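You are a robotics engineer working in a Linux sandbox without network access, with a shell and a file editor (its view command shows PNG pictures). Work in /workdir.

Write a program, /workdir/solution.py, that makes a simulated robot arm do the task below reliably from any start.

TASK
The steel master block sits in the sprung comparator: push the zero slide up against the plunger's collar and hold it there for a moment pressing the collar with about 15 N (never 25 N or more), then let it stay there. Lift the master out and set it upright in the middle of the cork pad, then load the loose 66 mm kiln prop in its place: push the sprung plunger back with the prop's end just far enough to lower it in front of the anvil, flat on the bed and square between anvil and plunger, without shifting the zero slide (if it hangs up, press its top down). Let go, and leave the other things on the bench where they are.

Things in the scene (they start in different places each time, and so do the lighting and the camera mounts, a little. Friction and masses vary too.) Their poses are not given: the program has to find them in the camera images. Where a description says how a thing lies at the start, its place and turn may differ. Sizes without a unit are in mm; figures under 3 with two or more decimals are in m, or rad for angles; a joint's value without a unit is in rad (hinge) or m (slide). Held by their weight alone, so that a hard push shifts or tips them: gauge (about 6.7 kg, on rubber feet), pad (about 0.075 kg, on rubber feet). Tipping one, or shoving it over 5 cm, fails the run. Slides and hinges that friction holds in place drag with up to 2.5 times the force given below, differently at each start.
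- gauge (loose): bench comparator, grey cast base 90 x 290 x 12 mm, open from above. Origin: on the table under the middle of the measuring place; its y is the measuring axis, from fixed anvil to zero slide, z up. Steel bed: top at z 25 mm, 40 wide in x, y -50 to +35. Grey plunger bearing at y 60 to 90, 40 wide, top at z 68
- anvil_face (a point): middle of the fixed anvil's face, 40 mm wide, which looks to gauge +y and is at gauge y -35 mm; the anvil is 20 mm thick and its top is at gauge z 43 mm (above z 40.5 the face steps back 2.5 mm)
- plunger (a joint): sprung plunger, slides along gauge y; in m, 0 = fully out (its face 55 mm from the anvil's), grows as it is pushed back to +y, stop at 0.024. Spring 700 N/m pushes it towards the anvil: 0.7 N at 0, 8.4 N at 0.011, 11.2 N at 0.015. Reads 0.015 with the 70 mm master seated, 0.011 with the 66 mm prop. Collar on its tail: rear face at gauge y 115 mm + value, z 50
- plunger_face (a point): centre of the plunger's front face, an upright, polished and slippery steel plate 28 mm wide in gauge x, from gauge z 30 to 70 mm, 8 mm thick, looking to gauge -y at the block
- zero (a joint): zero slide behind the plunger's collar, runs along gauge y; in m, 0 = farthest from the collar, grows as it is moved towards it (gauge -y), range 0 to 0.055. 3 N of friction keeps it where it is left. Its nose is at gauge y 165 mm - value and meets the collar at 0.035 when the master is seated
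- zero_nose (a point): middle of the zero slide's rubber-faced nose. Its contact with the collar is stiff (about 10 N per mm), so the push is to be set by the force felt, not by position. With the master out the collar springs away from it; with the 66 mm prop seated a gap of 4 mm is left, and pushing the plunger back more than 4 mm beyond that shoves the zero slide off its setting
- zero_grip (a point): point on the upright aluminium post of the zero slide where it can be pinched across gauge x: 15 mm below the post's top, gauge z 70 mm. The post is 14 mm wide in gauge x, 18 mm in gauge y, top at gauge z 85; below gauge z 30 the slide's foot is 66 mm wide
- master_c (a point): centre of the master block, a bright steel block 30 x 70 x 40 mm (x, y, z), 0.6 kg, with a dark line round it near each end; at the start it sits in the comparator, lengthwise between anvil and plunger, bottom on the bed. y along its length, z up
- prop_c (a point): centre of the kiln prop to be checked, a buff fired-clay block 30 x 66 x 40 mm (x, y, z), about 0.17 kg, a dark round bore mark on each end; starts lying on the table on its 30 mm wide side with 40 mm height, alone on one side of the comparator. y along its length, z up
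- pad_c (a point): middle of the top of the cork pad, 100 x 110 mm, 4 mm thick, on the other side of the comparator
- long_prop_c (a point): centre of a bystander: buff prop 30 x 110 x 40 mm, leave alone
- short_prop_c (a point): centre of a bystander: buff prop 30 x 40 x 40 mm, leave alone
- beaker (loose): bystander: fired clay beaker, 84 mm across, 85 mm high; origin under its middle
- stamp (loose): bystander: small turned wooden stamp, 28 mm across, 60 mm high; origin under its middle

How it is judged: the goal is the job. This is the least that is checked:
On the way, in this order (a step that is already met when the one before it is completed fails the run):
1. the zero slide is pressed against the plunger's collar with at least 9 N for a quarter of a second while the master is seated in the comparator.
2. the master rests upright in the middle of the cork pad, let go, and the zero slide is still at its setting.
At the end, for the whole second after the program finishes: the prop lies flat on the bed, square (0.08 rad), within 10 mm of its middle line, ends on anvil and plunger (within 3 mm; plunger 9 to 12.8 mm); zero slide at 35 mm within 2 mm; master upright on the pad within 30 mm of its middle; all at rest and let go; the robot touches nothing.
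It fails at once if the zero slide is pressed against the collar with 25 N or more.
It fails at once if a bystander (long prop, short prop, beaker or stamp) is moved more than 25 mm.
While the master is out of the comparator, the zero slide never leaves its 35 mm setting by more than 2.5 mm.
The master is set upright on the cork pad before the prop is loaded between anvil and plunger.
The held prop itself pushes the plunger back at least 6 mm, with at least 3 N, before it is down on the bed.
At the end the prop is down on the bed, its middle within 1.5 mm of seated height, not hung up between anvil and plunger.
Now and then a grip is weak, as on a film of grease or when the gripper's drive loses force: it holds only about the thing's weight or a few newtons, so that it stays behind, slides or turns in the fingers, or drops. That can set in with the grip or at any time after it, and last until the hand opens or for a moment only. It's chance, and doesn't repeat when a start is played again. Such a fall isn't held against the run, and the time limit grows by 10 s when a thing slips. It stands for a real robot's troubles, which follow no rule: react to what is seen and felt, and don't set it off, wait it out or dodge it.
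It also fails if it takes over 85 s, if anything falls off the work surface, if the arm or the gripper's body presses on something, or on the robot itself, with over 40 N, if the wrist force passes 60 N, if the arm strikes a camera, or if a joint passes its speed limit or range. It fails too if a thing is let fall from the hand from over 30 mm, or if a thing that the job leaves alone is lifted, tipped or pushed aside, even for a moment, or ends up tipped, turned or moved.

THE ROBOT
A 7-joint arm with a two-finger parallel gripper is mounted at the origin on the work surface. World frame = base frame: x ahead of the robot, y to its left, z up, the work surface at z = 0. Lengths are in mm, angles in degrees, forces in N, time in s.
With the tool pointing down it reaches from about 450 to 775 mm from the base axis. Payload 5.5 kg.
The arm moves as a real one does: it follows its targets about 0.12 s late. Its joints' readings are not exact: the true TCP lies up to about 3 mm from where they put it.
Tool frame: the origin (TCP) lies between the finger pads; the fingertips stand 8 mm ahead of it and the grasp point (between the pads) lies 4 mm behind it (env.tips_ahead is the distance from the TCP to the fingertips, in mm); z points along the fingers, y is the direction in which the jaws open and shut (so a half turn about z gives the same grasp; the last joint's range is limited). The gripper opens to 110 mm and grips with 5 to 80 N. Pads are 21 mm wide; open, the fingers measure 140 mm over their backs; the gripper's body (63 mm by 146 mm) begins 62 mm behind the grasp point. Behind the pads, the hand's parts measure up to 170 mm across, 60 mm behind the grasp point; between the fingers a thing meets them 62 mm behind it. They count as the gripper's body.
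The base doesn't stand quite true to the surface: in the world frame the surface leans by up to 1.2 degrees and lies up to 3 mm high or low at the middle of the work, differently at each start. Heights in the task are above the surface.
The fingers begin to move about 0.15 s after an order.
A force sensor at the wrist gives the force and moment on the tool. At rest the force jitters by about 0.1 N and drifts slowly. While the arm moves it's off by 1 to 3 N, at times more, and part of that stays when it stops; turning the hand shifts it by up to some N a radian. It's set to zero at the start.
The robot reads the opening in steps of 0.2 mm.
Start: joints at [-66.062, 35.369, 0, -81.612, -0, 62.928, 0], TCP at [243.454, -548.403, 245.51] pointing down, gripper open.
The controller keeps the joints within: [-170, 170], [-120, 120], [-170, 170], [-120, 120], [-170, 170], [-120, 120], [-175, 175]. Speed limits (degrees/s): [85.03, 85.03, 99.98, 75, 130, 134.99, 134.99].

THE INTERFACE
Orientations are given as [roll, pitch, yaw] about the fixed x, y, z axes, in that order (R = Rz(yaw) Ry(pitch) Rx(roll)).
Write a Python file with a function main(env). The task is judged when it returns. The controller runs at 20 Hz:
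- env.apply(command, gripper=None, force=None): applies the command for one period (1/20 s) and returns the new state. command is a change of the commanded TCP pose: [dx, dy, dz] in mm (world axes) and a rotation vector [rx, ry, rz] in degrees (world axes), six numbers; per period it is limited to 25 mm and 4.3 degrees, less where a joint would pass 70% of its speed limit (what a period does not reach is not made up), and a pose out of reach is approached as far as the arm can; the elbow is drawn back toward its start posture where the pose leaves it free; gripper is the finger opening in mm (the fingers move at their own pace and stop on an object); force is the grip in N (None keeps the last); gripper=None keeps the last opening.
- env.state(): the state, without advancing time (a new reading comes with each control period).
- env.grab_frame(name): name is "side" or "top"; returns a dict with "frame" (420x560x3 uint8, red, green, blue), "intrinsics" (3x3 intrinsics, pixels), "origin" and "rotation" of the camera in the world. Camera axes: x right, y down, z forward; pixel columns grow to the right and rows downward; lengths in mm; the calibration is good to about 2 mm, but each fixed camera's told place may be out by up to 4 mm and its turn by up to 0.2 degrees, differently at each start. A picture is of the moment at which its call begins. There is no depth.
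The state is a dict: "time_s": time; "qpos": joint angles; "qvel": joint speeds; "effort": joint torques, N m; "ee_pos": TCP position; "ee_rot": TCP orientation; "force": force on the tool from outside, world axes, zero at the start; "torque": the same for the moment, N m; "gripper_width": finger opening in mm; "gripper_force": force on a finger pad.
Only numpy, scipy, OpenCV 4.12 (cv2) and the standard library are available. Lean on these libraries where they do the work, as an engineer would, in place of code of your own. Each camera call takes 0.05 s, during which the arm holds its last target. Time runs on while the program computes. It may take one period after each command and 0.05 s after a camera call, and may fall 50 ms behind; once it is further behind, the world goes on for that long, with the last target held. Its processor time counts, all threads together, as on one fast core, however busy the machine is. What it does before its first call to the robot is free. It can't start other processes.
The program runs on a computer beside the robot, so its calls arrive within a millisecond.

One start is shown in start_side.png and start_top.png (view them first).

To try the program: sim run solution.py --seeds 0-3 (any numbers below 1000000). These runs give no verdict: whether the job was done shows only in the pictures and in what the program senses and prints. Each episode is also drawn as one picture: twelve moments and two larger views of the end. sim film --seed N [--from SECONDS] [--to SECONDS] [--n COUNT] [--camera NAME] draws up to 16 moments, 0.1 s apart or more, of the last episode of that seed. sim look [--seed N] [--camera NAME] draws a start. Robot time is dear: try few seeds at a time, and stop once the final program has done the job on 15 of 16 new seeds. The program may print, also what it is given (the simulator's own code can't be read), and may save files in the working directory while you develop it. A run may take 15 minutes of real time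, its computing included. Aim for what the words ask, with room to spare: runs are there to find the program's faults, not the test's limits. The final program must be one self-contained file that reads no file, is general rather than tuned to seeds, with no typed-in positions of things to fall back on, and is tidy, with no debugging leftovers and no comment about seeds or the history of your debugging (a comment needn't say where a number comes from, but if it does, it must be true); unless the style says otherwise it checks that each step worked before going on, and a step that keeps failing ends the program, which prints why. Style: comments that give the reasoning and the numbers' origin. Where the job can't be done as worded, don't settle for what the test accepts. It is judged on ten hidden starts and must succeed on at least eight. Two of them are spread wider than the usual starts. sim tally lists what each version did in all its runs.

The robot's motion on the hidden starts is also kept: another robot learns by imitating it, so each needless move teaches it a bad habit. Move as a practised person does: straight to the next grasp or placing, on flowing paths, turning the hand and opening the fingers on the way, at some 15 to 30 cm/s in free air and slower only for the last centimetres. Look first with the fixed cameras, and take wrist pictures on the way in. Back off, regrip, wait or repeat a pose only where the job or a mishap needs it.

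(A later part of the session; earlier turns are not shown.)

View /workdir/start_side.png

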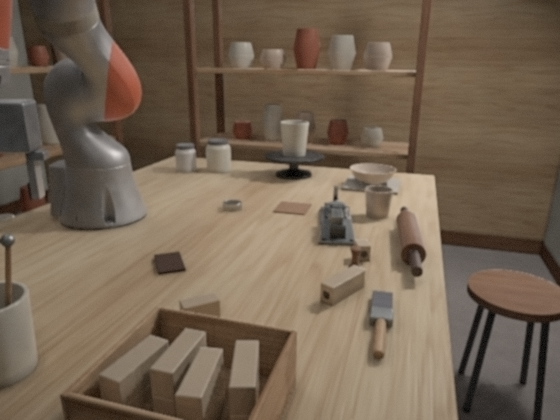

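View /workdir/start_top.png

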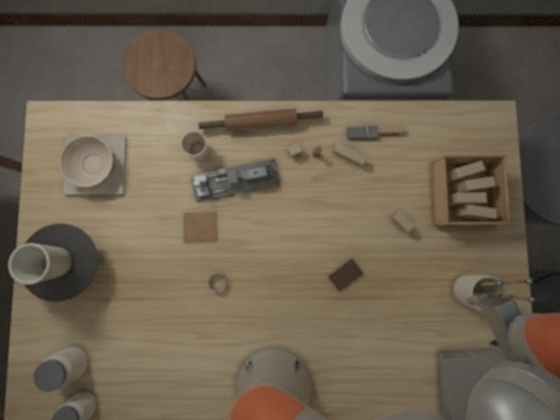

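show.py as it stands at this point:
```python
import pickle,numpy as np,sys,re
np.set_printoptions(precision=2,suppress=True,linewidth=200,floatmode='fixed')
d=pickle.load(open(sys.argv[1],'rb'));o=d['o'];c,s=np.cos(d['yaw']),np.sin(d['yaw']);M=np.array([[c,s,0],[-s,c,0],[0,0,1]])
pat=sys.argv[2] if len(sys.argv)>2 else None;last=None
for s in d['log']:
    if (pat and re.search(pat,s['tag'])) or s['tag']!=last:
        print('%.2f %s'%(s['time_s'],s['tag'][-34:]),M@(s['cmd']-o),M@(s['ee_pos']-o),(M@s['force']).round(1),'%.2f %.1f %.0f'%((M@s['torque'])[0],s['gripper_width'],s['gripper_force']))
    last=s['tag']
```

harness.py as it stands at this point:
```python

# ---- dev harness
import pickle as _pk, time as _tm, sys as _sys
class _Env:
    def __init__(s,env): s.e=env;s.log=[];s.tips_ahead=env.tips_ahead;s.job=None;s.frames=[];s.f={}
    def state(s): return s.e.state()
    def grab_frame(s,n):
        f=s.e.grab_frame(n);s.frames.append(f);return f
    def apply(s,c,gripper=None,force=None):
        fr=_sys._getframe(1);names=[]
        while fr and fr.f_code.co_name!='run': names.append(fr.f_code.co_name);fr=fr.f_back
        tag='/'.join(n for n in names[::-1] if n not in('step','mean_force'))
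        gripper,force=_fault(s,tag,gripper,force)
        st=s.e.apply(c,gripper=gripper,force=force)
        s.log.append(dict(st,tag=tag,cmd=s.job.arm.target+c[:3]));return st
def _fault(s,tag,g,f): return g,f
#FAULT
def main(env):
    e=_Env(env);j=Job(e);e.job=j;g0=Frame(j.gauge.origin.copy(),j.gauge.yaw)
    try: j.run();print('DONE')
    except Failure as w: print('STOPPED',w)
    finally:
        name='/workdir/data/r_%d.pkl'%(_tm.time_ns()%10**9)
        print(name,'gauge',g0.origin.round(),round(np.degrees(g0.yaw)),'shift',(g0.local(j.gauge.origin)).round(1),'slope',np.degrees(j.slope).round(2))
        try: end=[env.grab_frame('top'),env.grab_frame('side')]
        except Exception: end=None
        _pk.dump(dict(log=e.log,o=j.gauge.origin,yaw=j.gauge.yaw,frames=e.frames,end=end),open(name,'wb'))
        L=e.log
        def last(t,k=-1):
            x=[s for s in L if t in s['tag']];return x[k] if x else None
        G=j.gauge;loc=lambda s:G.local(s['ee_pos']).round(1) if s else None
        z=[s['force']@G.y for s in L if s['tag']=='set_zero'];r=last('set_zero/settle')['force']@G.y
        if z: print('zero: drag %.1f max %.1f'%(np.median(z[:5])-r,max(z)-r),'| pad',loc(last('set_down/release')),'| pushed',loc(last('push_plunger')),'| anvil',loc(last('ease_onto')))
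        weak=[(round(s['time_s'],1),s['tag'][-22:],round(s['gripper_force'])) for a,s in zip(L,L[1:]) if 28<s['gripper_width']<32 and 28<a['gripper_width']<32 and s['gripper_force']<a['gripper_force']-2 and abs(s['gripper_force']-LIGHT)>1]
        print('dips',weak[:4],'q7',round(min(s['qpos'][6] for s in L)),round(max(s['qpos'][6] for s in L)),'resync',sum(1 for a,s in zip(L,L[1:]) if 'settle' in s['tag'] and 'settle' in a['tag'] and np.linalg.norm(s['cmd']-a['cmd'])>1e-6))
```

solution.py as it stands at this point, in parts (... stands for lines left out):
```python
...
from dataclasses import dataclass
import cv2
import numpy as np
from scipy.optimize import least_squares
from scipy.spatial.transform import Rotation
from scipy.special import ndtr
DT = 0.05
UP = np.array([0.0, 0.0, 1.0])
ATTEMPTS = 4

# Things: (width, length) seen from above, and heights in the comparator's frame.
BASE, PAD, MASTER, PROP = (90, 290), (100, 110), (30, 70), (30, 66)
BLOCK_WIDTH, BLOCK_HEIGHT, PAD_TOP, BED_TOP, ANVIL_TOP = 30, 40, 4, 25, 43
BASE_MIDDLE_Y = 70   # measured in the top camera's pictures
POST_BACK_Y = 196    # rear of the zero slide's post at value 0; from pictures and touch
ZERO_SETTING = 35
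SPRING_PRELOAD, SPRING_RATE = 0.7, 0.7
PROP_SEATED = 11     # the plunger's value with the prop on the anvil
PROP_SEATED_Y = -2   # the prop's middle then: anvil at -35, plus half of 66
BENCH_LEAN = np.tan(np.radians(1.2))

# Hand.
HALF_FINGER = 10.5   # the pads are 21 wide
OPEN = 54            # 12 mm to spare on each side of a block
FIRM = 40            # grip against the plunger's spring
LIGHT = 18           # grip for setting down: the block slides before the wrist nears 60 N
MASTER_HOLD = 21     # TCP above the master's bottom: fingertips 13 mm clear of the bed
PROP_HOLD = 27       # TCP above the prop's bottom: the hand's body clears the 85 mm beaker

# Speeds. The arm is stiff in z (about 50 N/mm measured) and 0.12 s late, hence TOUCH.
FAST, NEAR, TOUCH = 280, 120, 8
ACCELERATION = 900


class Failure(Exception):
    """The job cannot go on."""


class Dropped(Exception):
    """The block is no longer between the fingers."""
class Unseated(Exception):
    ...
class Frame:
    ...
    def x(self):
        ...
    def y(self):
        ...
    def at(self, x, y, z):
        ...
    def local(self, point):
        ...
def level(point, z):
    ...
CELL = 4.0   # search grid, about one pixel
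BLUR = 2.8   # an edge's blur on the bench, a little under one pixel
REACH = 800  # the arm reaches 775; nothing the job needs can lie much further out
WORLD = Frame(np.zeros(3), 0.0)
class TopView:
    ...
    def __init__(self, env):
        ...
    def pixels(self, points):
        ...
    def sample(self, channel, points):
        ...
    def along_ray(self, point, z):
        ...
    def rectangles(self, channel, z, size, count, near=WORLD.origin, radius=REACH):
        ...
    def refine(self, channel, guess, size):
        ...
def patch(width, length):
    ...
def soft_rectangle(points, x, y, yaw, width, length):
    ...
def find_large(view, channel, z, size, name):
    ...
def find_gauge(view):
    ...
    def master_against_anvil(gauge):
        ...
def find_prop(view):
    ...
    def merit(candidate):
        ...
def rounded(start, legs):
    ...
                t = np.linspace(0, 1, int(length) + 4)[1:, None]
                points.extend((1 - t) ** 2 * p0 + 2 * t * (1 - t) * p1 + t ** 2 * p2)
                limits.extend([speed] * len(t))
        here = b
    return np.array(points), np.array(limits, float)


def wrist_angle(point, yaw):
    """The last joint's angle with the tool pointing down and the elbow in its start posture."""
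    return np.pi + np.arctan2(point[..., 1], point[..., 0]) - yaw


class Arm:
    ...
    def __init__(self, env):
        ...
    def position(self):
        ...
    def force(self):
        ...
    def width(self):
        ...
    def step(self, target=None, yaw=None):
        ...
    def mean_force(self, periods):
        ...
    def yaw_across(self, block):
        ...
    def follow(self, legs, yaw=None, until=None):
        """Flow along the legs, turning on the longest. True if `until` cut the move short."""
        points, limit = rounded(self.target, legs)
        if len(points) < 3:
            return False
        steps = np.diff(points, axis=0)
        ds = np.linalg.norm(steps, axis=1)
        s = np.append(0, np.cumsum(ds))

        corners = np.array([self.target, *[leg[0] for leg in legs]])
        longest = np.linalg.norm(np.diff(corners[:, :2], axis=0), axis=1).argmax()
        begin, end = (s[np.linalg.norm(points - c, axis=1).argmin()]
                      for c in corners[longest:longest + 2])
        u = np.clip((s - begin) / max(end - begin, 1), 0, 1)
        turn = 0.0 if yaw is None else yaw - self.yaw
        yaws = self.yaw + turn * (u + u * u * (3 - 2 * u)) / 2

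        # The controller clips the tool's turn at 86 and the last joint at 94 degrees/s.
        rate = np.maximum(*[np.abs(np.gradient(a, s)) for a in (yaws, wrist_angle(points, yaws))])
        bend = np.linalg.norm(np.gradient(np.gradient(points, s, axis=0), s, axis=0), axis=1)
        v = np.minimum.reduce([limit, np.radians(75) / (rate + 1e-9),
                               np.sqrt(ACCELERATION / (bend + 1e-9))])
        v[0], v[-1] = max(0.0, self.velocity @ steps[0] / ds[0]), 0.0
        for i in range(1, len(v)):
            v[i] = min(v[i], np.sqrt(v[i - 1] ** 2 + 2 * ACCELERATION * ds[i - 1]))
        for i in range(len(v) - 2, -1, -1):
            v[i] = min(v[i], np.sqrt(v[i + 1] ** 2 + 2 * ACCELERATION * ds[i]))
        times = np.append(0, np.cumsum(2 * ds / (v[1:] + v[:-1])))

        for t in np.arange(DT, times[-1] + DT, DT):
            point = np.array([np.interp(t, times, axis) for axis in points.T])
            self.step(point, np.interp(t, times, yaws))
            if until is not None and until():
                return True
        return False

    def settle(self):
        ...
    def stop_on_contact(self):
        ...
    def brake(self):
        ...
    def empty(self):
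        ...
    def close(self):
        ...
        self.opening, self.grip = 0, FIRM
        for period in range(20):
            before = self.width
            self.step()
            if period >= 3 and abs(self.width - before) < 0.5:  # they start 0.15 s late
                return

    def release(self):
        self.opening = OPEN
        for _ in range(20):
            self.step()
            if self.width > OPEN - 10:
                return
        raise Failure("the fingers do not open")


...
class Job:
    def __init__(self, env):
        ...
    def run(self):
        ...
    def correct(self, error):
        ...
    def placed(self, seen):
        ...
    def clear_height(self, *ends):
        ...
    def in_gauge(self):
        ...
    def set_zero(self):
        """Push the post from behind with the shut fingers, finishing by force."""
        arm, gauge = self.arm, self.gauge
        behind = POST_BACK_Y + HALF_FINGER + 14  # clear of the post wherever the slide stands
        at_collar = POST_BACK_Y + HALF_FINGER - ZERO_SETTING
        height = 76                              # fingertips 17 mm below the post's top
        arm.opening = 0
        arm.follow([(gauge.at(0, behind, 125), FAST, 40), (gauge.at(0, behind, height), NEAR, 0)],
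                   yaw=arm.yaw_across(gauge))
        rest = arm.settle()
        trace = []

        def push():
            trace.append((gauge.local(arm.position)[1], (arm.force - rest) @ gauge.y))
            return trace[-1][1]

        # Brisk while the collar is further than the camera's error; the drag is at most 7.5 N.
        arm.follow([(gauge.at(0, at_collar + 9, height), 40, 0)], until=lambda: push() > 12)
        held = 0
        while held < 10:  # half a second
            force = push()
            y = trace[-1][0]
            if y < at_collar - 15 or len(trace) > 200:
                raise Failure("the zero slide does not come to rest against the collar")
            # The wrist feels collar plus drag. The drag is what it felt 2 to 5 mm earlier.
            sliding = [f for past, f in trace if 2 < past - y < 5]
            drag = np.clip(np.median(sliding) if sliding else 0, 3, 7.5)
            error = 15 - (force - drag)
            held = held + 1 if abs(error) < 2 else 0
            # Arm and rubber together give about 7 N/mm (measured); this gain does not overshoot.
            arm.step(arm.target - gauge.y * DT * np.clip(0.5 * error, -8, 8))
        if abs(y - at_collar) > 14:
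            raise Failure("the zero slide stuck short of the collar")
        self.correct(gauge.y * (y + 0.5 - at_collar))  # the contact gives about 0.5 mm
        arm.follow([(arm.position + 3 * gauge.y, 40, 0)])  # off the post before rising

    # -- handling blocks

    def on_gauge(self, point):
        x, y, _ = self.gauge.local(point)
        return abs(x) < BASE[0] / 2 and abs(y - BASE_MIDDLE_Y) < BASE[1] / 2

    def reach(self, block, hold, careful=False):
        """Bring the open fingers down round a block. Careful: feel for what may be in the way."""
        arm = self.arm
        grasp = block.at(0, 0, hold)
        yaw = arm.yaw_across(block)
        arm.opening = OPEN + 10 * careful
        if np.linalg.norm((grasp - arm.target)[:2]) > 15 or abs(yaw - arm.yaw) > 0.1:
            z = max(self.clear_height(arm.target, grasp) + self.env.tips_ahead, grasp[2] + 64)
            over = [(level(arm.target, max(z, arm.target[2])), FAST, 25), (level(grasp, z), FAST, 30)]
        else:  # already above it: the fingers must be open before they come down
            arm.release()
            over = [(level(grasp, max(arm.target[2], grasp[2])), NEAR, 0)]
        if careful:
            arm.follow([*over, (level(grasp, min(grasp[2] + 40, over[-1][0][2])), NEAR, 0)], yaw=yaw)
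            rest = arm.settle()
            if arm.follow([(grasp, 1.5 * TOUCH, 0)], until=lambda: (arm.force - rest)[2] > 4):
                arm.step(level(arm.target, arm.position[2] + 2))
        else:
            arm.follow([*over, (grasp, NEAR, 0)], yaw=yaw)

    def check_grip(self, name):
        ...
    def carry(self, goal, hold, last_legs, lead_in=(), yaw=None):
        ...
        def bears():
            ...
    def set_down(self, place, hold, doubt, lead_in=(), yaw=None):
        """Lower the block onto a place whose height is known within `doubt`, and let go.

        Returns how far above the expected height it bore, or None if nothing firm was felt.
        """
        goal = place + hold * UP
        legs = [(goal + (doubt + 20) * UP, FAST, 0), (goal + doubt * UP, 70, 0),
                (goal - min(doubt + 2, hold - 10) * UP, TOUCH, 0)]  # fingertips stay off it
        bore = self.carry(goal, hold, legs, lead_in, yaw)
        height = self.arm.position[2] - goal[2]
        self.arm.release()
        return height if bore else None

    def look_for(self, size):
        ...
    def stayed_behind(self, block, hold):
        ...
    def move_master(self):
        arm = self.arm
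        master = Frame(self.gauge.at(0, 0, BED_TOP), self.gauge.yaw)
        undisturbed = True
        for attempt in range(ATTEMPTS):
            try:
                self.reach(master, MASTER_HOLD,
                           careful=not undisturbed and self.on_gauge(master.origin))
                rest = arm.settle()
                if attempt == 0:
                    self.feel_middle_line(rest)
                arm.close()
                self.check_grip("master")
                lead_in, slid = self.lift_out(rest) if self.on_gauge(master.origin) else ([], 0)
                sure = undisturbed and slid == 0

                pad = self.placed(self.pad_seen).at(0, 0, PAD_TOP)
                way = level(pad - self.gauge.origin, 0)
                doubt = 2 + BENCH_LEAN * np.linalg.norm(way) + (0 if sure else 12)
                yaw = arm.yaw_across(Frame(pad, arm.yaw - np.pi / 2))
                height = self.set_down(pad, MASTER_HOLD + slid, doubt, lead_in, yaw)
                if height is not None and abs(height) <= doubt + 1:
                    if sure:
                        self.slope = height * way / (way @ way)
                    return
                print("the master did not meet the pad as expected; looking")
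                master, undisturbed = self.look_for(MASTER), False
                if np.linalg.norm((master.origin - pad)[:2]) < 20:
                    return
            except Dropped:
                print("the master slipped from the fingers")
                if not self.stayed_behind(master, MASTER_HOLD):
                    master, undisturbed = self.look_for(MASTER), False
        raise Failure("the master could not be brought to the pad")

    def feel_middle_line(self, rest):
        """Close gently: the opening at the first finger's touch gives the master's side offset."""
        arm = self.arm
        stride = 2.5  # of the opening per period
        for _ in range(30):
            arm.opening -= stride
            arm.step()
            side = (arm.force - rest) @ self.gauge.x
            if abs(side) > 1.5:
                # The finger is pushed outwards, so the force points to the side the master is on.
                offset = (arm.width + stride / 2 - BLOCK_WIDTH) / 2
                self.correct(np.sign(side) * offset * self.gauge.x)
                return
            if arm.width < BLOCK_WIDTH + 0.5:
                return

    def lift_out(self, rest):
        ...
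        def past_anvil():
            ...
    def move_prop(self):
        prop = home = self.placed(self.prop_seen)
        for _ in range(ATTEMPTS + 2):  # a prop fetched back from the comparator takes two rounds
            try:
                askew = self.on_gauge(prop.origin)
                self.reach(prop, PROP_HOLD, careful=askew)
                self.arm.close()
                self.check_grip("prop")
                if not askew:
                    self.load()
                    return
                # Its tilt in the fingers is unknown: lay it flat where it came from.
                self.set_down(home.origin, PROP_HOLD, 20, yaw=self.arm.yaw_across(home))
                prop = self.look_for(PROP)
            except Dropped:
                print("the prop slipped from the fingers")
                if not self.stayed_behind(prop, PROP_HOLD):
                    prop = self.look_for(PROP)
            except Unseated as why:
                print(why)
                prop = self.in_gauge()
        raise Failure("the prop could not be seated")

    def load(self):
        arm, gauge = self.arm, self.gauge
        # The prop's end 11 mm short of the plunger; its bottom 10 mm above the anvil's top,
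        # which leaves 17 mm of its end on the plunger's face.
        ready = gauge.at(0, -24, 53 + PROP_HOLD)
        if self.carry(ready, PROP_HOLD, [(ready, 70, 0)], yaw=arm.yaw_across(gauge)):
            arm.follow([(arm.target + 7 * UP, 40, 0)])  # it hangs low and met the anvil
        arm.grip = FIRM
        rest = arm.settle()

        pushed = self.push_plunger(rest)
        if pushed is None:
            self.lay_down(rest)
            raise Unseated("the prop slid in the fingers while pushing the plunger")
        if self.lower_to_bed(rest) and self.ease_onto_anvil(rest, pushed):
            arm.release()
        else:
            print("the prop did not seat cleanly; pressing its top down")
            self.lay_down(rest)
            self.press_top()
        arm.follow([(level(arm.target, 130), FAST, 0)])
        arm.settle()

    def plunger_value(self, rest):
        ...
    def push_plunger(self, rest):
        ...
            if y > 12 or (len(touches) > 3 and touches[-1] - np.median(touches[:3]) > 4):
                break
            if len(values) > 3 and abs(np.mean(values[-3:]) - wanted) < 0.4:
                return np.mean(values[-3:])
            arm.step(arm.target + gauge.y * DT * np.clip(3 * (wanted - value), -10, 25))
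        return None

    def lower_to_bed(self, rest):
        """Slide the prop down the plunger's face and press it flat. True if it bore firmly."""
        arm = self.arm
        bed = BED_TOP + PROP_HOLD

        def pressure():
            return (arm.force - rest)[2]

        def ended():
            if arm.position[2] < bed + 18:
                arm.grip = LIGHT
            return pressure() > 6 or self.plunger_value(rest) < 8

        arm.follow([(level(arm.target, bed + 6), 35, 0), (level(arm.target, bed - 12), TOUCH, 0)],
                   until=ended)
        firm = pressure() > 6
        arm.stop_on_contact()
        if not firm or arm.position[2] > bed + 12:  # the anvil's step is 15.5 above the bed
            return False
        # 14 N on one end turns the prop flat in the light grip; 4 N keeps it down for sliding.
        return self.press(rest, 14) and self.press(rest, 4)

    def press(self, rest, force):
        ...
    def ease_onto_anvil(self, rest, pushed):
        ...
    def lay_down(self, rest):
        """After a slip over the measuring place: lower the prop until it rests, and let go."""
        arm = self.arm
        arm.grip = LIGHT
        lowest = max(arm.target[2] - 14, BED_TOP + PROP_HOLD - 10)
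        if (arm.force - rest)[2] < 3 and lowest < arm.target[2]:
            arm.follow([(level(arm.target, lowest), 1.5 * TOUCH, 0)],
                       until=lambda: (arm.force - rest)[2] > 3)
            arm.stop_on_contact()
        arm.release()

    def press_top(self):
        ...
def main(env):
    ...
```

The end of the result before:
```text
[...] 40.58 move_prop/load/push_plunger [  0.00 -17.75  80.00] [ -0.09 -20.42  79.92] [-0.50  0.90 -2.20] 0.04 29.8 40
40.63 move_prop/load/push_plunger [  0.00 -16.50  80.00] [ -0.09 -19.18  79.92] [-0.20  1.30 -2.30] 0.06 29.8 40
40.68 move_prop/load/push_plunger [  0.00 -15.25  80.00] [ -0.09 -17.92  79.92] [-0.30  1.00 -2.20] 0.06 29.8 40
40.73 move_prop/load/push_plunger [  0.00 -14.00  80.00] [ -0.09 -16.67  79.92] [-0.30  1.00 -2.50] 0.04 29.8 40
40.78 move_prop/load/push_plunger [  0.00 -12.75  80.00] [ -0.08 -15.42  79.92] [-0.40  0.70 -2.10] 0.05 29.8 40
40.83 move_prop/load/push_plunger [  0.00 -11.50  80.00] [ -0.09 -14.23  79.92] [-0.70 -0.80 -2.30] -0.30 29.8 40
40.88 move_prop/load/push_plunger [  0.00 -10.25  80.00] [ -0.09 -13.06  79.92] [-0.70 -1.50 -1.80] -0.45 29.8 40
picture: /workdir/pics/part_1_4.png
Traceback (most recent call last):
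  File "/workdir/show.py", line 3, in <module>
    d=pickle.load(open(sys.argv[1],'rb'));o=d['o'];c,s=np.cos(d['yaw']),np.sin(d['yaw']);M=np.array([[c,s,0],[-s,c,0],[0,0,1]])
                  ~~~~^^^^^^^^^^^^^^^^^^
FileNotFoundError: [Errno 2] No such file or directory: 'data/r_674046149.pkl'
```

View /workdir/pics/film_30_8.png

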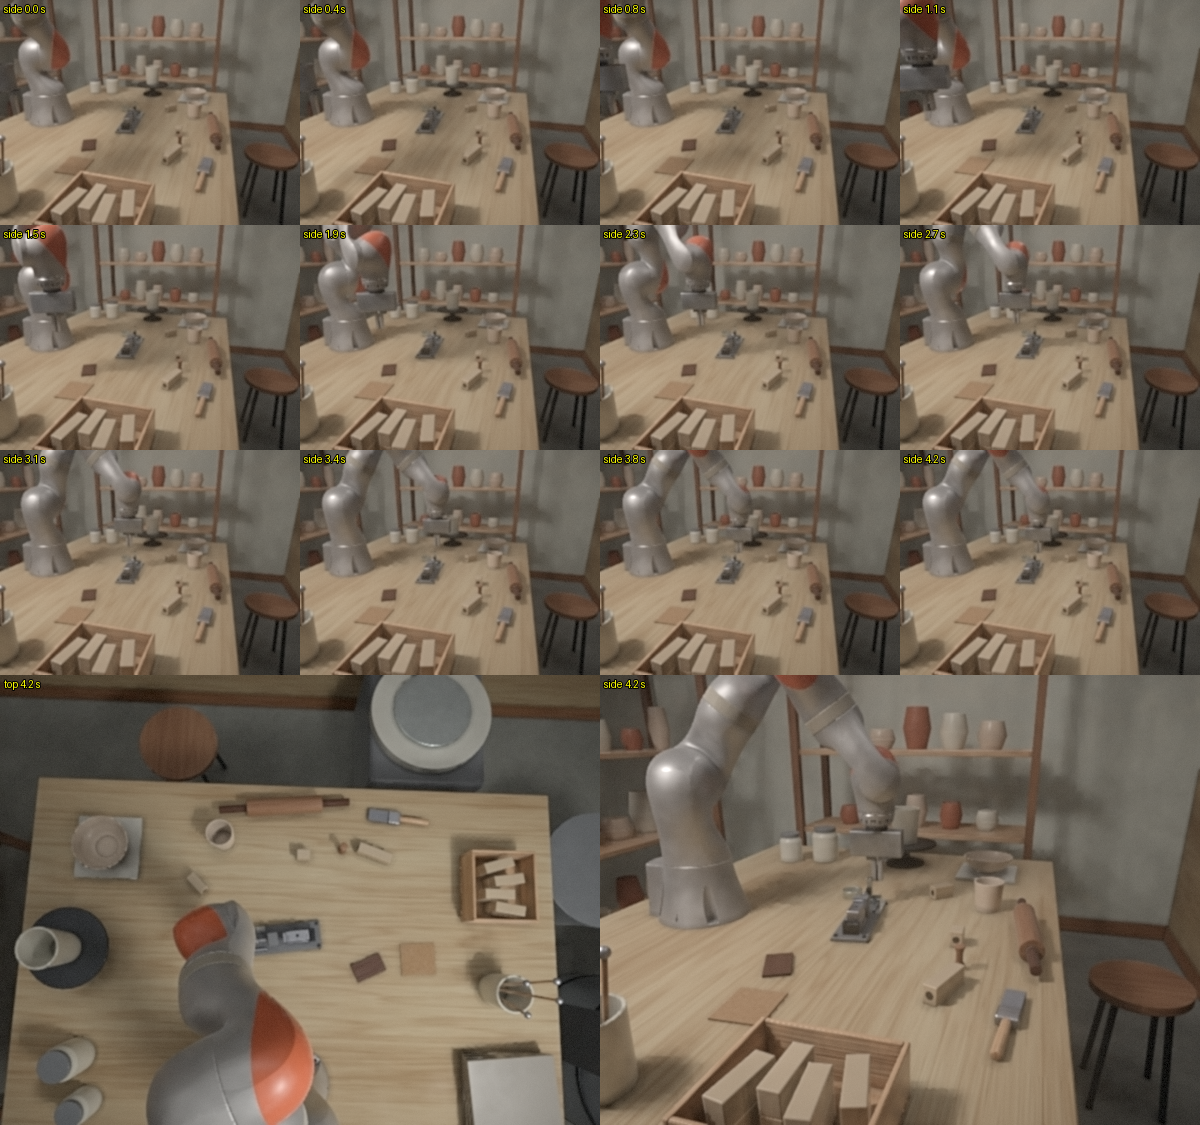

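```bash
cd /workdir; python3 - <<'E'
import pickle,glob,numpy as np
np.set_printoptions(precision=2,suppress=True,linewidth=200)
lim=np.array([85.03, 85.03, 99.98, 75, 130, 134.99, 134.99])
for f in glob.glob('data/r_*.pkl'):
    L=pickle.load(open(f,'rb'))['log'];q=np.array([s['qpos'] for s in L]);v=np.array([s['qvel'] for s in L]);p=np.array([s['ee_pos'] for s in L])
    r=np.hypot(p[:,0],p[:,1]);d2=r**2+(p[:,2]+275.6-360)**2;q4=-np.degrees(np.arccos((d2-420**2-400**2)/(2*420*400)))
    print(f,abs(v).max(0)/lim,'q4',q[:,3].min().round(1),'rmin',r.min().round(),'model err',abs(q4-q[:,3]).max().round(2),'q3',abs(q[:,2]).max().round(1))
E
```

View /workdir/pics/part_1_4.png

```text
data/r_22541746.pkl [0.41 0.26 0.18 0.47 0.14 0.16 0.33] q4 -115.5 rmin 428.0 model err 0.12 q3 12.9
data/r_671313603.pkl [0.4  0.3  0.08 0.59 0.06 0.16 0.36] q4 -111.1 rmin 451.0 model err 0.13 q3 7.0
data/r_484370802.pkl [0.38 0.25 0.02 0.43 0.01 0.16 0.36] q4 -105.1 rmin 488.0 model err 0.13 q3 1.5
data/r_502520570.pkl [0.38 0.3  0.12 0.58 0.08 0.18 0.34] q4 -110.6 rmin 465.0 model err 0.11 q3 8.9
data/r_153573490.pkl [0.42 0.3  0.09 0.67 0.06 0.18 0.39] q4 -116.5 rmin 420.0 model err 0.19 q3 5.4
data/r_539953492.pkl [0.37 0.25 0.16 0.47 0.12 0.15 0.32] q4 -103.8 rmin 497.0 model err 0.11 q3 6.6
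data/r_376912342.pkl [0.39 0.26 0.02 0.5  0.01 0.16 0.36] q4 -107.4 rmin 475.0 model err 0.16 q3 1.4
data/r_56624591.pkl [0.38 0.29 0.03 0.52 0.02 0.17 0.36] q4 -104.2 rmin 493.0 model err 0.12 q3 2.3
```

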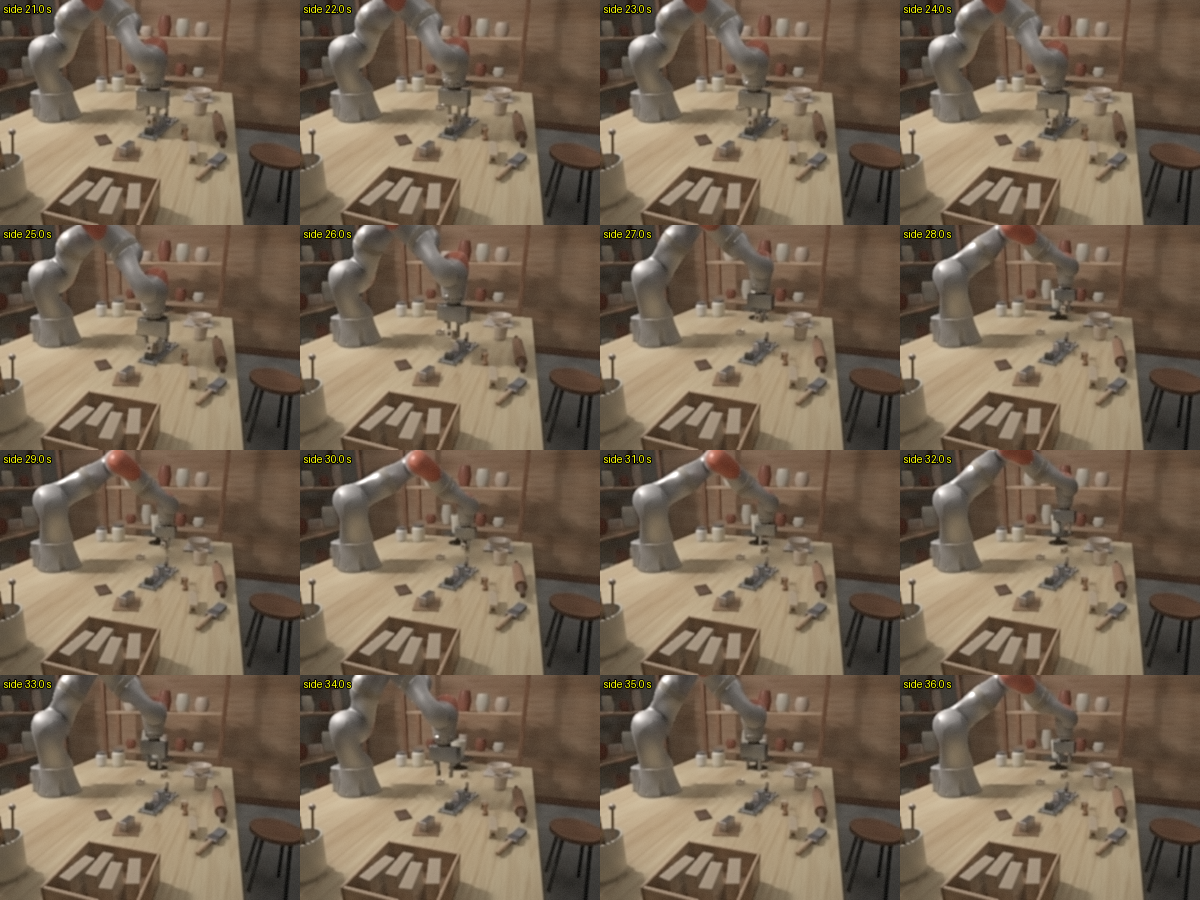

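```bash
cd /workdir; python3 - <<'E'
s=open('solution.py').read()
def rep(a,b):
    global s
    assert s.count(a)==1,a
    s=s.replace(a,b)
rep("POST_BACK_Y = 196    # rear of the zero slide's post at value 0; from pictures and touch","POST_BACK_Y = 198    # rear of the zero slide's post at value 0, measured by touch")
rep("HALF_FINGER + 14 ","HALF_FINGER + 15 ")
rep('''def wrist_angle(point, yaw):''','''def bowed(points, start, end):
    """Bow the stretch from start to end outwards if it would pass too near the arm's base."""
    chord = level(end - start, 0)
    radius = np.hypot(points[:, 0], points[:, 1])
    least = min(INNER_REACH, radius[0], radius[-1]) - 2
    if radius.min() >= least or np.linalg.norm(chord) < 50:
        return points
    u = np.clip((points - start) @ chord / (chord @ chord), 0, 1)
    u = np.minimum.accumulate(u[::-1])[::-1]  # what comes before the stretch stays as it is
    u = (u - u[0]) / (u[-1] - u[0])
    middle = level(start + end, 0)
    bow = np.outer(4 * u * (1 - u), middle / np.linalg.norm(middle))
    for height in range(0, 300, 4):
        if np.linalg.norm((points + height * bow)[:, :2], axis=1).min() >= least:
            break
    return points + height * bow


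def elbow_angle(point):
    """The elbow's bend with the tool pointing down. The links (420 and 400) and the 84 mm from
    the TCP up to the shoulder when the wrist is level with it fit the logged joint angles."""
    span2 = point[..., 0] ** 2 + point[..., 1] ** 2 + (point[..., 2] - 84) ** 2
    return np.arccos(np.clip((span2 - 420 ** 2 - 400 ** 2) / (2 * 420 * 400), -1, 1))


def wrist_angle(point, yaw):''')
rep('''        steps = np.diff(points, axis=0)
        ds = np.linalg.norm(steps, axis=1)
        s = np.append(0, np.cumsum(ds))

        corners = np.array([self.target, *[leg[0] for leg in legs]])
        longest = np.linalg.norm(np.diff(corners[:, :2], axis=0), axis=1).argmax()
        begin, end = (s[np.linalg.norm(points - c, axis=1).argmin()]
                      for c in corners[longest:longest + 2])
''','''        corners = np.array([self.target, *[leg[0] for leg in legs]])
        longest = np.linalg.norm(np.diff(corners[:, :2], axis=0), axis=1).argmax()
        stretch = corners[longest:longest + 2]
        nearest = [np.linalg.norm(points - corner, axis=1).argmin() for corner in stretch]
        points = bowed(points, *stretch)
        steps = np.diff(points, axis=0)
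        ds = np.linalg.norm(steps, axis=1)
        s = np.append(0, np.cumsum(ds))

        begin, end = s[nearest]
''')
rep('''        # The controller clips the tool's turn at 86 and the last joint at 94 degrees/s.
        rate = np.maximum(*[np.abs(np.gradient(a, s)) for a in (yaws, wrist_angle(points, yaws))])
        bend = np.linalg.norm(np.gradient(np.gradient(points, s, axis=0), s, axis=0), axis=1)
        v = np.minimum.reduce([limit, np.radians(75) / (rate + 1e-9),
                               np.sqrt(ACCELERATION / (bend + 1e-9))])
''','''        # Stay under the rates at which the controller clips a command: 86 degrees/s for the
        # tool's turn, 94 for the last joint and 52 for the elbow.
        bend = np.linalg.norm(np.gradient(np.gradient(points, s, axis=0), s, axis=0), axis=1)
        v = np.minimum(limit, np.sqrt(ACCELERATION / (bend + 1e-9)))
        for angle, rate in ((yaws, 75), (wrist_angle(points, yaws), 75), (elbow_angle(points), 44)):
            v = np.minimum(v, np.radians(rate) / (np.abs(np.gradient(angle, s)) + 1e-9))
''')
rep("ACCELERATION = 900\n","ACCELERATION = 900\nINNER_REACH = 460    # nearer the base than 450 the elbow closes in on its stop\n")
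rep("def reach(self, block, hold, careful=False):","def reach(self, block, hold, opening=OPEN, careful=False):")
rep("arm.opening = OPEN + 10 * careful","arm.opening = opening")
rep('''            arm.release()
            over =''','''            arm.release(opening)
            over =''')
rep('''    def release(self):
        self.opening = OPEN
''','''    def release(self, opening=OPEN):
        self.opening = opening
''')
rep("self.width > OPEN - 10","self.width > opening - 10")
rep("OPEN = 54            # 12 mm to spare on each side of a block\n","OPEN = 54            # 12 mm to spare on each side of a block\nWIDE = 66            # 18 mm, where touch has not yet corrected the camera, or after a fall\n")
rep("self.reach(master, MASTER_HOLD,\n","self.reach(master, MASTER_HOLD, WIDE,\n")
rep("self.reach(prop, PROP_HOLD, careful=askew)","self.reach(prop, PROP_HOLD, WIDE if askew else OPEN, careful=askew)")
rep("stride = 2.5 ","stride = 3 ")
rep('''        arm.grip = FIRM
        rest = arm.settle()

        pushed = self.push_plunger(rest)
        if pushed is None:
            self.lay_down(rest)
            raise Unseated("the prop slid in the fingers while pushing the plunger")
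''','''        arm.grip = FIRM
        for _ in range(ATTEMPTS):
            rest = arm.settle()
            pushed = self.push_plunger(rest)
            if pushed is not None:
                break
            print("the prop slid in the fingers while pushing the plunger")
            self.regrip_on_anvil(rest)
            arm.follow([(level(arm.target, ready[2]), NEAR, 5), (ready, NEAR, 0)])
        else:
            raise Failure("the prop keeps sliding in the fingers")
''')
rep('''    def lower_to_bed(self, rest):''','''    def regrip_on_anvil(self, rest):
        """Ease the spring, rest the prop on the anvil's top, and take hold of it afresh."""
        arm, gauge = self.arm, self.gauge
        value = self.plunger_value(rest)
        # The plunger's face (20 + value) tells where the prop is, however far it has slid.
        # It is to balance on the anvil's top (y -55 to -37.5), with its middle at -45.
        back = 20 + value - PROP[1] / 2 + 45

        def caught():
            if arm.empty():
                raise Dropped
            return (arm.force - rest) @ gauge.y > 3

        if value < 0.5 or arm.follow([(arm.target - back * gauge.y, 40, 0)], until=caught):
            arm.step(arm.position)
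            self.lay_down(rest)
            raise Unseated("the prop has sunk in the fingers")
        self.lay_down(rest)
        self.reach(Frame(gauge.at(0, -45, ANVIL_TOP), gauge.yaw), PROP_HOLD)
        arm.close()
        self.check_grip("prop")

    def lower_to_bed(self, rest):''')
rep('''        lowest = max(arm.target[2] - 14, BED_TOP + PROP_HOLD - 10)
        if (arm.force - rest)[2] < 3 and lowest < arm.target[2]:
            arm.follow([(level(arm.target, lowest), 1.5 * TOUCH, 0)],
                       until=lambda: (arm.force - rest)[2] > 3)
''','''        lowest = max(arm.target[2] - 20, BED_TOP + PROP_HOLD - 10)
        if (arm.force - rest)[2] < 2 and lowest < arm.target[2]:
            arm.follow([(level(arm.target, lowest), 1.5 * TOUCH, 0)],
                       until=lambda: (arm.force - rest)[2] > 2)
''')
rep("After a slip over the measuring place: lower","After a slip over the comparator: lower")
open('solution.py','w').write(s)
h=open('harness.py').read().replace("except Exception: end","except BaseException: end");open('harness.py','w').write(h)
E
cat solution.py harness.py > dev.py; sim run dev.py --seeds 8-15
```

```text
seed 8: ran (27.27 s, 0.28 s of it while the program computed)
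  peaks (forces smoothed over 0.04 s; joint_speed as a share of its limit): {'wrist_N': 23.71, 'joint_speed': 0.58}
  printed:
    DONE
    /workdir/data/r_244060338.pkl gauge [450. -16.   0.] 7 shift [6.1 6.6 0. ] slope [-0.03 -0.21  0.  ]
    zero: drag 6.6 max 23.8 | pad [-106.9 -375.9   26.5] | pushed [-0.1 -0.9 80. ] | anvil [ 0.1 -2.1 52. ]
    dips [] q7 0 158 resync 0
seed 9: ran (28.56 s, 0.26 s of it while the program computed)
  peaks (forces smoothed over 0.04 s; joint_speed as a share of its limit): {'wrist_N': 25.8, 'joint_speed': 0.56}
  printed:
    DONE
    /workdir/data/r_474471605.pkl gauge [485.  33.   0.] 7 shift [-1.6  1.9  0. ] slope [-0.2  -0.52 -0.  ]
    zero: drag 5.6 max 22.3 | pad [142.2 265.6  22.1] | pushed [-0.1 -1.1 80. ] | anvil [ 0.1 -2.6 52.2]
    dips [] q7 0 115 resync 0
seed 10: ran (28.15 s, 0.25 s of it while the program computed)
  peaks (forces smoothed over 0.04 s; joint_speed as a share of its limit): {'wrist_N': 20.09, 'joint_speed': 0.47}
  printed:
    DONE
    /workdir/data/r_108039500.pkl gauge [576. -95.   0.] 351 shift [ 4.5 -0.9  0. ] slope [-0.08  0.82  0.  ]
    zero: drag 3.7 max 19.5 | pad [-131.   491.2   32.3] | pushed [-0.1  0.1 80. ] | anvil [ 0.1 -1.7 50.6]
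    dips [] q7 0 137 resync 0
seed 11: ran (27.86 s, 0.16 s of it while the program computed)
  peaks (forces smoothed over 0.04 s; joint_speed as a share of its limit): {'wrist_N': 21.85, 'joint_speed': 0.58}
  printed:
    DONE
    /workdir/data/r_646678381.pkl gauge [621.   1.   0.] 348 shift [4.6 5.4 0. ] slope [-0.18 -0.33  0.  ]
    zero: drag 6.6 max 21.8 | pad [-139.7 -476.4   28.3] | pushed [-0.  -3.1 79.9] | anvil [ 0.  -4.5 54.4]
    dips [] q7 0 127 resync 0
seed 12: ran (27.24 s, 0.34 s of it while the program computed)
  peaks (forces smoothed over 0.04 s; joint_speed as a share of its limit): {'wrist_N': 24.77, 'joint_speed': 0.59}
  printed:
    DONE
    /workdir/data/r_576358745.pkl gauge [604. 115.   0.] 352 shift [1.6 1.7 0. ] slope [-0.08 -0.25  0.  ]
    zero: drag 3.9 max 19.3 | pad [ -66.7 -380.1   26.7] | pushed [-0.1 -3.5 79.9] | anvil [ 0.  -5.7 54.7]
    dips [] q7 0 129 resync 0
seed 13: ran (28.53 s, 0.23 s of it while the program computed)
  peaks (forces smoothed over 0.04 s; joint_speed as a share of its limit): {'wrist_N': 23.02, 'joint_speed': 0.58}
  printed:
    DONE
    /workdir/data/r_932485012.pkl gauge [497.  32.   0.] 354 shift [-6.1 -3.3  0. ] slope [ 0.02  0.19 -0.  ]
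    zero: drag 5.5 max 21.5 | pad [  -8.4 -363.5   23.8] | pushed [-0.1 -2.7 80. ] | anvil [-0.  -4.3 52.4]
    dips [] q7 0 151 resync 0
seed 14: ran (27.89 s, 0.24 s of it while the program computed)
  peaks (forces smoothed over 0.04 s; joint_speed as a share of its limit): {'wrist_N': 24.83, 'joint_speed': 0.53}
  printed:
    DONE
    /workdir/data/r_548123398.pkl gauge [498.  16.   0.] 9 shift [3.1 0.8 0. ] slope [-0.01 -0.47  0.  ]
    zero: drag 3.6 max 20.4 | pad [ -62.4 -348.1   27.9] | pushed [-0.1 -2.7 80. ] | anvil [ 0.1 -4.3 52.6]
    dips [] q7 -95 111 resync 0
seed 15: ran (29.28 s, 0.13 s of it while the program computed)
  peaks (forces smoothed over 0.04 s; joint_speed as a share of its limit): {'wrist_N': 24.51, 'joint_speed': 0.53}
  printed:
    DONE
    /workdir/data/r_826977526.pkl gauge [470.  28.   0.] 348 shift [1.6 0.3 0. ] slope [-0.04 -0.32  0.  ]
    zero: drag 6.2 max 22.3 | pad [  25.7 -296.4   26.8] | pushed [-0.1  0.9 79.9] | anvil [-0.  -1.  45.7]
    dips [] q7 -71 128 resync 0
seed 8 drawn, picture: /workdir/pics/film_38_8.png
seed 9 drawn, picture: /workdir/pics/film_38_9.png
seed 10 drawn, picture: /workdir/pics/film_38_10.png
seed 11 drawn, picture: /workdir/pics/film_38_11.png
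seed 12 drawn, picture: /workdir/pics/film_38_12.png
seed 13 drawn, picture: /workdir/pics/film_38_13.png
seed 14 drawn, picture: /workdir/pics/film_38_14.png
seed 15 drawn, picture: /workdir/pics/film_38_15.png
8 run
```

```bash
cd /workdir; python3 show.py data/r_244060338.pkl 'set_zero$' | head -50 | cut -c1-130;python3 show.py data/r_548123398.pkl 'set_zero$' | head -45 | tail -28| cut -c1-130; python3 show.py data/r_826977526.pkl 
```

```text
0.47 set_zero/follow [-274.03 -510.05  245.35] [-274.93 -510.63  245.50] [-0.30 -0.20  0.10] -0.02 110.6 0
3.98 set_zero/settle [ -6.08 216.90  76.00] [ -6.23 216.81  77.90] [-0.50  1.40 -1.40] 0.02 0.5 0
4.28 set_zero/follow [ -6.08 215.83  76.00] [ -6.09 216.87  76.00] [-0.50  1.30 -0.20] 0.03 0.5 0
5.38 set_zero [ -6.08 175.51  76.00] [ -5.96 177.44  76.04] [-0.30  7.00 -1.30] 1.34 0.5 3
5.42 set_zero [ -6.08 175.11  76.00] [ -5.95 176.63  76.05] [ 0.20  7.40 -1.00] 1.35 0.5 3
5.47 set_zero [ -6.08 174.73  76.00] [ -5.95 176.08  76.04] [ 0.30  7.40 -1.00] 1.34 0.5 3
5.53 set_zero [ -6.08 174.36  76.00] [ -5.96 175.62  76.04] [ 0.30  7.40 -1.00] 1.35 0.5 3
5.58 set_zero [ -6.08 173.98  76.00] [ -5.95 175.22  76.04] [ 0.30  7.60 -1.10] 1.33 0.5 3
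5.62 set_zero [ -6.08 173.61  76.00] [ -5.95 174.83  76.04] [ 0.70  8.00 -1.20] 1.34 0.5 3
5.67 set_zero [ -6.08 173.25  76.00] [ -5.95 174.46  76.04] [ 0.20  7.50 -1.40] 1.34 0.5 3
5.72 set_zero [ -6.08 172.88  76.00] [ -5.95 174.09  76.04] [ 0.50  7.70 -1.30] 1.34 0.5 3
5.78 set_zero [ -6.08 172.51  76.00] [ -5.94 173.72  76.05] [ 0.50  7.70 -1.00] 1.34 0.5 3
5.83 set_zero [ -6.08 172.15  76.00] [ -5.94 173.35  76.05] [ 0.50  8.30 -0.90] 1.57 0.5 4
5.88 set_zero [ -6.08 171.80  76.00] [ -5.93 173.18  76.05] [-0.50 14.70 -0.70] 2.69 0.5 7
5.92 set_zero [ -6.08 171.60  76.00] [ -5.92 173.07  76.07] [-0.50 18.60 -0.90] 3.43 0.5 9
5.97 set_zero [ -6.08 171.51  76.00] [ -5.91 172.99  76.10] [-0.70 21.40 -0.90] 3.99 0.5 10
6.03 set_zero [ -6.08 171.48  76.00] [ -5.92 172.94  76.10] [-1.20 22.70 -0.90] 4.31 0.5 11
6.08 set_zero [ -6.08 171.49  76.00] [ -5.92 172.92  76.10] [-1.00 23.90 -1.20] 4.49 0.5 12
6.12 set_zero [ -6.08 171.52  76.00] [ -5.93 172.96  76.11] [-1.30 24.60 -0.80] 4.61 0.5 12
6.17 set_zero [ -6.08 171.58  76.00] [ -5.93 172.96  76.11] [-1.20 24.50 -1.10] 4.62 0.5 12
6.22 set_zero [ -6.08 171.63  76.00] [ -5.92 172.97  76.11] [-0.90 23.90 -1.10] 4.52 0.5 12
6.28 set_zero [ -6.08 171.67  76.00] [ -5.93 172.97  76.10] [-1.20 23.40 -1.20] 4.41 0.5 11
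6.33 set_zero [ -6.08 171.69  76.00] [ -5.93 172.99  76.11] [-1.10 23.20 -0.70] 4.33 0.5 11
6.38 set_zero [ -6.08 171.71  76.00] [ -5.94 172.99  76.10] [-1.30 22.60 -1.00] 4.25 0.5 11
6.42 set_zero [ -6.08 171.72  76.00] [ -5.94 173.00  76.10] [-1.00 22.50 -1.00] 4.20 0.5 11
6.47 set_zero [ -6.08 171.72  76.00] [ -5.93 173.00  76.10] [-1.10 22.10 -0.80] 4.16 0.5 11
6.53 set_zero [ -6.08 171.71  76.00] [ -5.93 173.00  76.10] [-1.00 22.10 -1.10] 4.13 0.5 11
6.58 set_zero [ -6.08 171.71  76.00] [ -5.94 172.99  76.09] [-1.10 22.10 -1.00] 4.15 0.5 11
6.62 set_zero [ -6.08 171.70  76.00] [ -5.93 173.01  76.10] [-0.90 22.40 -0.80] 4.18 0.5 11
6.67 set_zero [ -6.08 171.70  76.00] [ -5.94 173.00  76.10] [-1.20 22.40 -0.90] 4.20 0.5 11
6.72 set_zero [ -6.08 171.70  76.00] [ -5.94 173.00  76.10] [-1.20 22.50 -0.80] 4.19 0.5 11
6.78 set_zero/follow [ -6.04 172.79  76.03] [ -5.94 173.02  76.10] [-1.10 21.20 -0.80] 4.00 0.5 10
6.97 move_master/reach/follow [ -5.94 176.00  77.26] [ -5.96 175.36  76.12] [-0.40  1.30 -0.30] 0.04 0.5 0
8.53 move_master/settle [-6.08  0.00 46.00] [-6.21  0.03 47.77] [-0.80  1.10 -1.20] 0.01 66.1 0
8.82 move_master/feel_middle_line [-6.08  0.00 46.00] [-6.09 -0.00 46.00] [-0.60  0.80  0.40] -0.00 66.1 0
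9.43 move_master/close [-6.08  0.00 46.00] [-5.41  0.00 46.14] [ 6.40  1.70 -1.60] 0.14 37.8 3
9.68 move_master/lift_out/follow [-6.08  0.00 47.15] [-5.47 -0.00 46.17] [ 6.60  1.50 -5.40] 0.13 29.8 40
10.07 move_master/set_down/carry/follow [-6.08 -2.50 73.91] [-6.21 -0.59 67.17] [-1.00 -8.40 -7.50] -2.01 29.8 40
13.57 ter/set_down/carry/stop_on_contact [-106.90 -375.87   26.44] [-106.98 -375.69   26.46] [-4.50  8.10 22.40] 1.11 30.0 18
13.62 move_master/set_down/release [-106.90 -375.87   26.44] [-106.98 -375.69   26.51] [-3.70  7.00 16.00] 0.93 30.0 18
13.88 move_prop/reach/follow [-106.90 -375.87   27.59] [-106.91 -375.86   26.47] [-0.40  1.00 -0.30] -0.01 52.3 0
17.82 move_prop/close [197.57 294.74  25.77] [197.37 294.68  27.24] [-0.80  3.80 -1.30] 0.01 54.0 0
18.12 move_prop/load/carry/follow [197.57 294.74  26.92] [197.54 294.73  25.83] [-0.60  3.50 -1.20] 0.04 30.0 40
20.52 move_prop/load/settle [ -0.00 -24.00  80.00] [ -0.13 -23.93  82.07] [-1.00  0.90 -3.20] 0.00 30.0 40
20.82 move_prop/load/push_plunger [ -0.00 -22.75  80.00] [ -0.06 -23.94  79.97] [-0.70  0.30 -1.50] -0.04 30.0 40
22.18 move_prop/load/lower_to_bed/follow [-0.00 -0.28 79.12] [-0.08 -0.87 79.98] [-1.70 -8.80  0.70] -1.91 30.0 39
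23.62 /load/lower_to_bed/stop_on_contact [-0.00 -0.28 51.83] [ 0.16 -0.82 51.83] [-3.40 -7.00 23.30] -1.39 30.0 18
23.68 move_prop/load/lower_to_bed/press [-0.00 -0.28 51.94] [ 0.18 -0.81 51.89] [-2.70 -7.60 15.30] -1.55 30.0 18
24.23 e_prop/load/ease_onto_anvil/follow [-0.00 -0.43 51.99] [ 0.13 -0.80 52.01] [-0.20 -8.00  1.70] -1.62 30.0 18
24.73 move_prop/load/ease_onto_anvil [ 0.11 -2.02 51.99] [ 0.10 -2.07 52.03] [-0.10  6.10  1.90] 1.07 30.0 18
6.09 set_zero [ -3.05 176.15  76.00] [ -2.99 177.21  76.08] [-0.50  4.00  3.10] 0.70 0.5 2
6.14 set_zero [ -3.05 175.77  76.00] [ -2.98 176.84  76.08] [-0.60  3.80  2.70] 0.70 0.5 2
6.19 set_zero [ -3.05 175.40  76.00] [ -2.99 176.47  76.08] [-0.00  4.10  3.00] 0.70 0.5 2
6.24 set_zero [ -3.05 175.03  76.00] [ -2.98 176.08  76.09] [-0.30  4.20  3.00] 0.69 0.5 2
6.29 set_zero [ -3.05 174.66  76.00] [ -2.97 175.72  76.09] [-0.40  4.20  2.80] 0.70 0.5 2
6.34 set_zero [ -3.05 174.29  76.00] [ -2.98 175.35  76.09] [-0.70  3.90  3.10] 0.70 0.5 2
6.39 set_zero [ -3.05 173.91  76.00] [ -2.98 174.98  76.08] [-0.50  3.90  3.20] 0.69 0.5 2
6.44 set_zero [ -3.05 173.53  76.00] [ -2.98 174.60  76.09] [-0.30  4.10  3.30] 0.70 0.5 2
6.49 set_zero [ -3.05 173.16  76.00] [ -2.98 174.23  76.09] [-0.40  4.20  3.10] 0.68 0.5 2
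6.54 set_zero [ -3.05 172.79  76.00] [ -2.98 173.85  76.09] [-0.50  4.10  3.30] 0.69 0.5 2
6.59 set_zero [ -3.05 172.42  76.00] [ -2.97 173.49  76.09] [-0.50  3.70  3.30] 0.69 0.5 2
6.64 set_zero [ -3.05 172.04  76.00] [ -2.96 173.24  76.11] [-0.90  9.40  4.00] 1.71 0.5 5
6.69 set_zero [ -3.05 171.80  76.00] [ -2.96 173.12  76.12] [-1.20 12.90  3.90] 2.39 0.5 6
6.74 set_zero [ -3.05 171.64  76.00] [ -2.95 173.03  76.15] [-1.20 15.90  3.80] 2.95 0.5 8
6.79 set_zero [ -3.05 171.57  76.00] [ -2.95 172.96  76.16] [-1.30 18.00  3.50] 3.35 0.5 9
6.84 set_zero [ -3.05 171.54  76.00] [ -2.96 172.93  76.16] [-1.80 19.00  3.50] 3.59 0.5 9
6.89 set_zero [ -3.05 171.55  76.00] [ -2.96 172.93  76.17] [-1.70 19.70  3.40] 3.71 0.5 10
6.94 set_zero [ -3.05 171.56  76.00] [ -2.97 172.96  76.17] [-1.80 20.30  3.70] 3.84 0.5 10
6.99 set_zero [ -3.05 171.60  76.00] [ -2.97 172.95  76.17] [-2.10 20.50  3.50] 3.86 0.5 10
7.04 set_zero [ -3.05 171.64  76.00] [ -2.97 172.97  76.17] [-1.50 20.40  3.50] 3.82 0.5 10
7.09 set_zero [ -3.05 171.67  76.00] [ -2.97 172.97  76.17] [-1.80 19.70  3.60] 3.73 0.5 10
7.14 set_zero [ -3.05 171.69  76.00] [ -2.98 172.98  76.16] [-1.70 19.60  3.60] 3.67 0.5 10
7.19 set_zero [ -3.05 171.71  76.00] [ -2.98 172.98  76.16] [-1.80 19.30  3.40] 3.62 0.5 9
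7.24 set_zero [ -3.05 171.71  76.00] [ -2.98 173.00  76.16] [-1.90 19.20  3.50] 3.59 0.5 9
7.29 set_zero [ -3.05 171.72  76.00] [ -2.97 173.00  76.17] [-1.60 19.20  3.60] 3.56 0.5 9
7.34 set_zero/follow [ -3.03 172.81  76.04] [ -2.98 173.02  76.16] [-2.00 17.90  3.50] 3.36 0.5 9
7.54 move_master/reach/follow [ -2.97 176.00  77.33] [ -2.99 175.36  76.18] [-0.10  0.70 -0.60] 0.04 0.5 0
9.09 move_master/settle [-3.05  0.00 46.00] [-3.20  0.04 47.71] [-0.10  0.50 -1.50] 0.01 66.1 0
0.33 set_zero/follow [-104.80 -609.52  245.35] [-105.15 -610.53  245.50] [-0.10 -0.30  0.20] -0.02 110.6 0
3.93 set_zero/settle [ -1.60 223.17  76.00] [ -1.76 223.01  77.74] [ 0.50 -0.60 -0.80] 0.03 0.5 0
4.23 set_zero/follow [ -1.60 222.10  76.00] [ -1.59 223.12  76.00] [ 0.40 -0.10 -0.10] 0.05 0.5 0
5.33 set_zero [ -1.60 181.77  76.00] [ -1.51 183.79  76.04] [ 1.50  5.60 -4.00] 1.32 0.5 3
7.38 set_zero/follow [ -1.58 172.52  76.02] [ -1.54 173.02  76.09] [ 1.60 20.30 -9.90] 4.23 0.5 10
7.58 move_master/reach/follow [ -1.52 176.01  77.26] [ -1.56 175.24  76.11] [ 0.50 -0.00 -0.40] 0.04 0.5 0
9.13 move_master/settle [-1.60 -0.00 46.00] [-1.73 -0.02 47.75] [ 0.40 -0.30 -1.00] 0.03 66.1 0
9.43 move_master/feel_middle_line [-1.60 -0.00 46.00] [-1.61  0.01 46.00] [ 0.80 -0.30  0.30] 0.02 66.1 0
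10.18 move_master/close [-1.60 -0.00 46.00] [-1.18  0.00 46.07] [ 5.70 -0.70 -2.00] -0.02 29.8 40
10.38 move_master/lift_out/follow [-1.60 -0.00 47.15] [-1.20  0.00 46.11] [ 5.60 -0.70 -5.30] -0.00 29.8 40
10.78 move_master/set_down/carry/follow [-1.60 -2.50 73.91] [-1.86 -0.79 67.06] [ 0.60 -9.80 -6.90] -2.02 29.8 40
13.68 ter/set_down/carry/stop_on_contact [  25.67 -296.36   26.78] [  25.64 -296.53   26.65] [-0.70 -3.70  6.10] -0.33 30.0 18
13.73 move_master/set_down/release [  25.67 -296.36   26.78] [  25.65 -296.57   26.64] [-1.00 -2.80  4.60] -0.21 30.0 18
13.98 move_prop/reach/follow [  25.67 -296.36   27.93] [  25.66 -296.35   26.81] [ 0.50 -0.40 -0.30] 0.02 52.3 0
17.63 move_prop/close [-178.58  310.09   25.20] [-178.69  309.97   26.86] [-1.30 -0.20 -0.50] 0.01 54.0 0
17.93 move_prop/load/carry/follow [-178.58  310.09   26.35] [-178.57  310.12   25.30] [-1.00 -0.10  0.20] 0.07 30.0 40
20.83 move_prop/load/settle [  0.00 -24.00  80.00] [ -0.17 -24.00  81.17] [-1.00 -2.00 -2.00] 0.06 29.8 40
21.08 move_prop/load/push_plunger [  0.00 -22.75  80.00] [ -0.04 -23.98  79.98] [-1.40 -2.80 -1.30] 0.02 29.8 40
22.63 move_prop/load/lower_to_bed/follow [-0.00  1.73 79.12] [-0.11  1.00 79.92] [ -1.10 -12.10   1.50] -1.90 29.8 40
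24.68 /load/lower_to_bed/stop_on_contact [-0.00  1.73 46.97] [-0.09  1.04 46.77] [ -1.80 -13.50   4.90] -1.82 30.0 18
24.73 move_prop/load/lower_to_bed/press [-0.00  1.73 46.89] [-0.09  1.02 46.73] [ -1.70 -12.90   3.50] -1.79 30.0 18
26.03 e_prop/load/ease_onto_anvil/follow [-0.00  1.58 45.75] [-0.08  1.03 45.68] [ -1.30 -12.70   1.60] -1.84 30.0 18
26.68 move_prop/load/ease_onto_anvil [-0.05 -0.94 45.75] [-0.05 -1.02 45.72] [-2.00  1.90 -1.00] 1.00 30.0 18
26.73 move_prop/load/release [-0.05 -0.94 45.75] [-0.05 -0.96 45.73] [-1.60 -0.20 -1.40] 0.63 30.0 18
26.98 move_prop/load/follow [-0.05 -0.94 46.90] [-0.07 -0.95 45.79] [-1.10 -2.00 -0.20] 0.06 52.3 0
27.63 move_prop/load/settle [ -0.05  -0.94 130.00] [  0.18  -0.90 128.34] [-1.50 -1.90  1.60] 0.06 54.0 0
```

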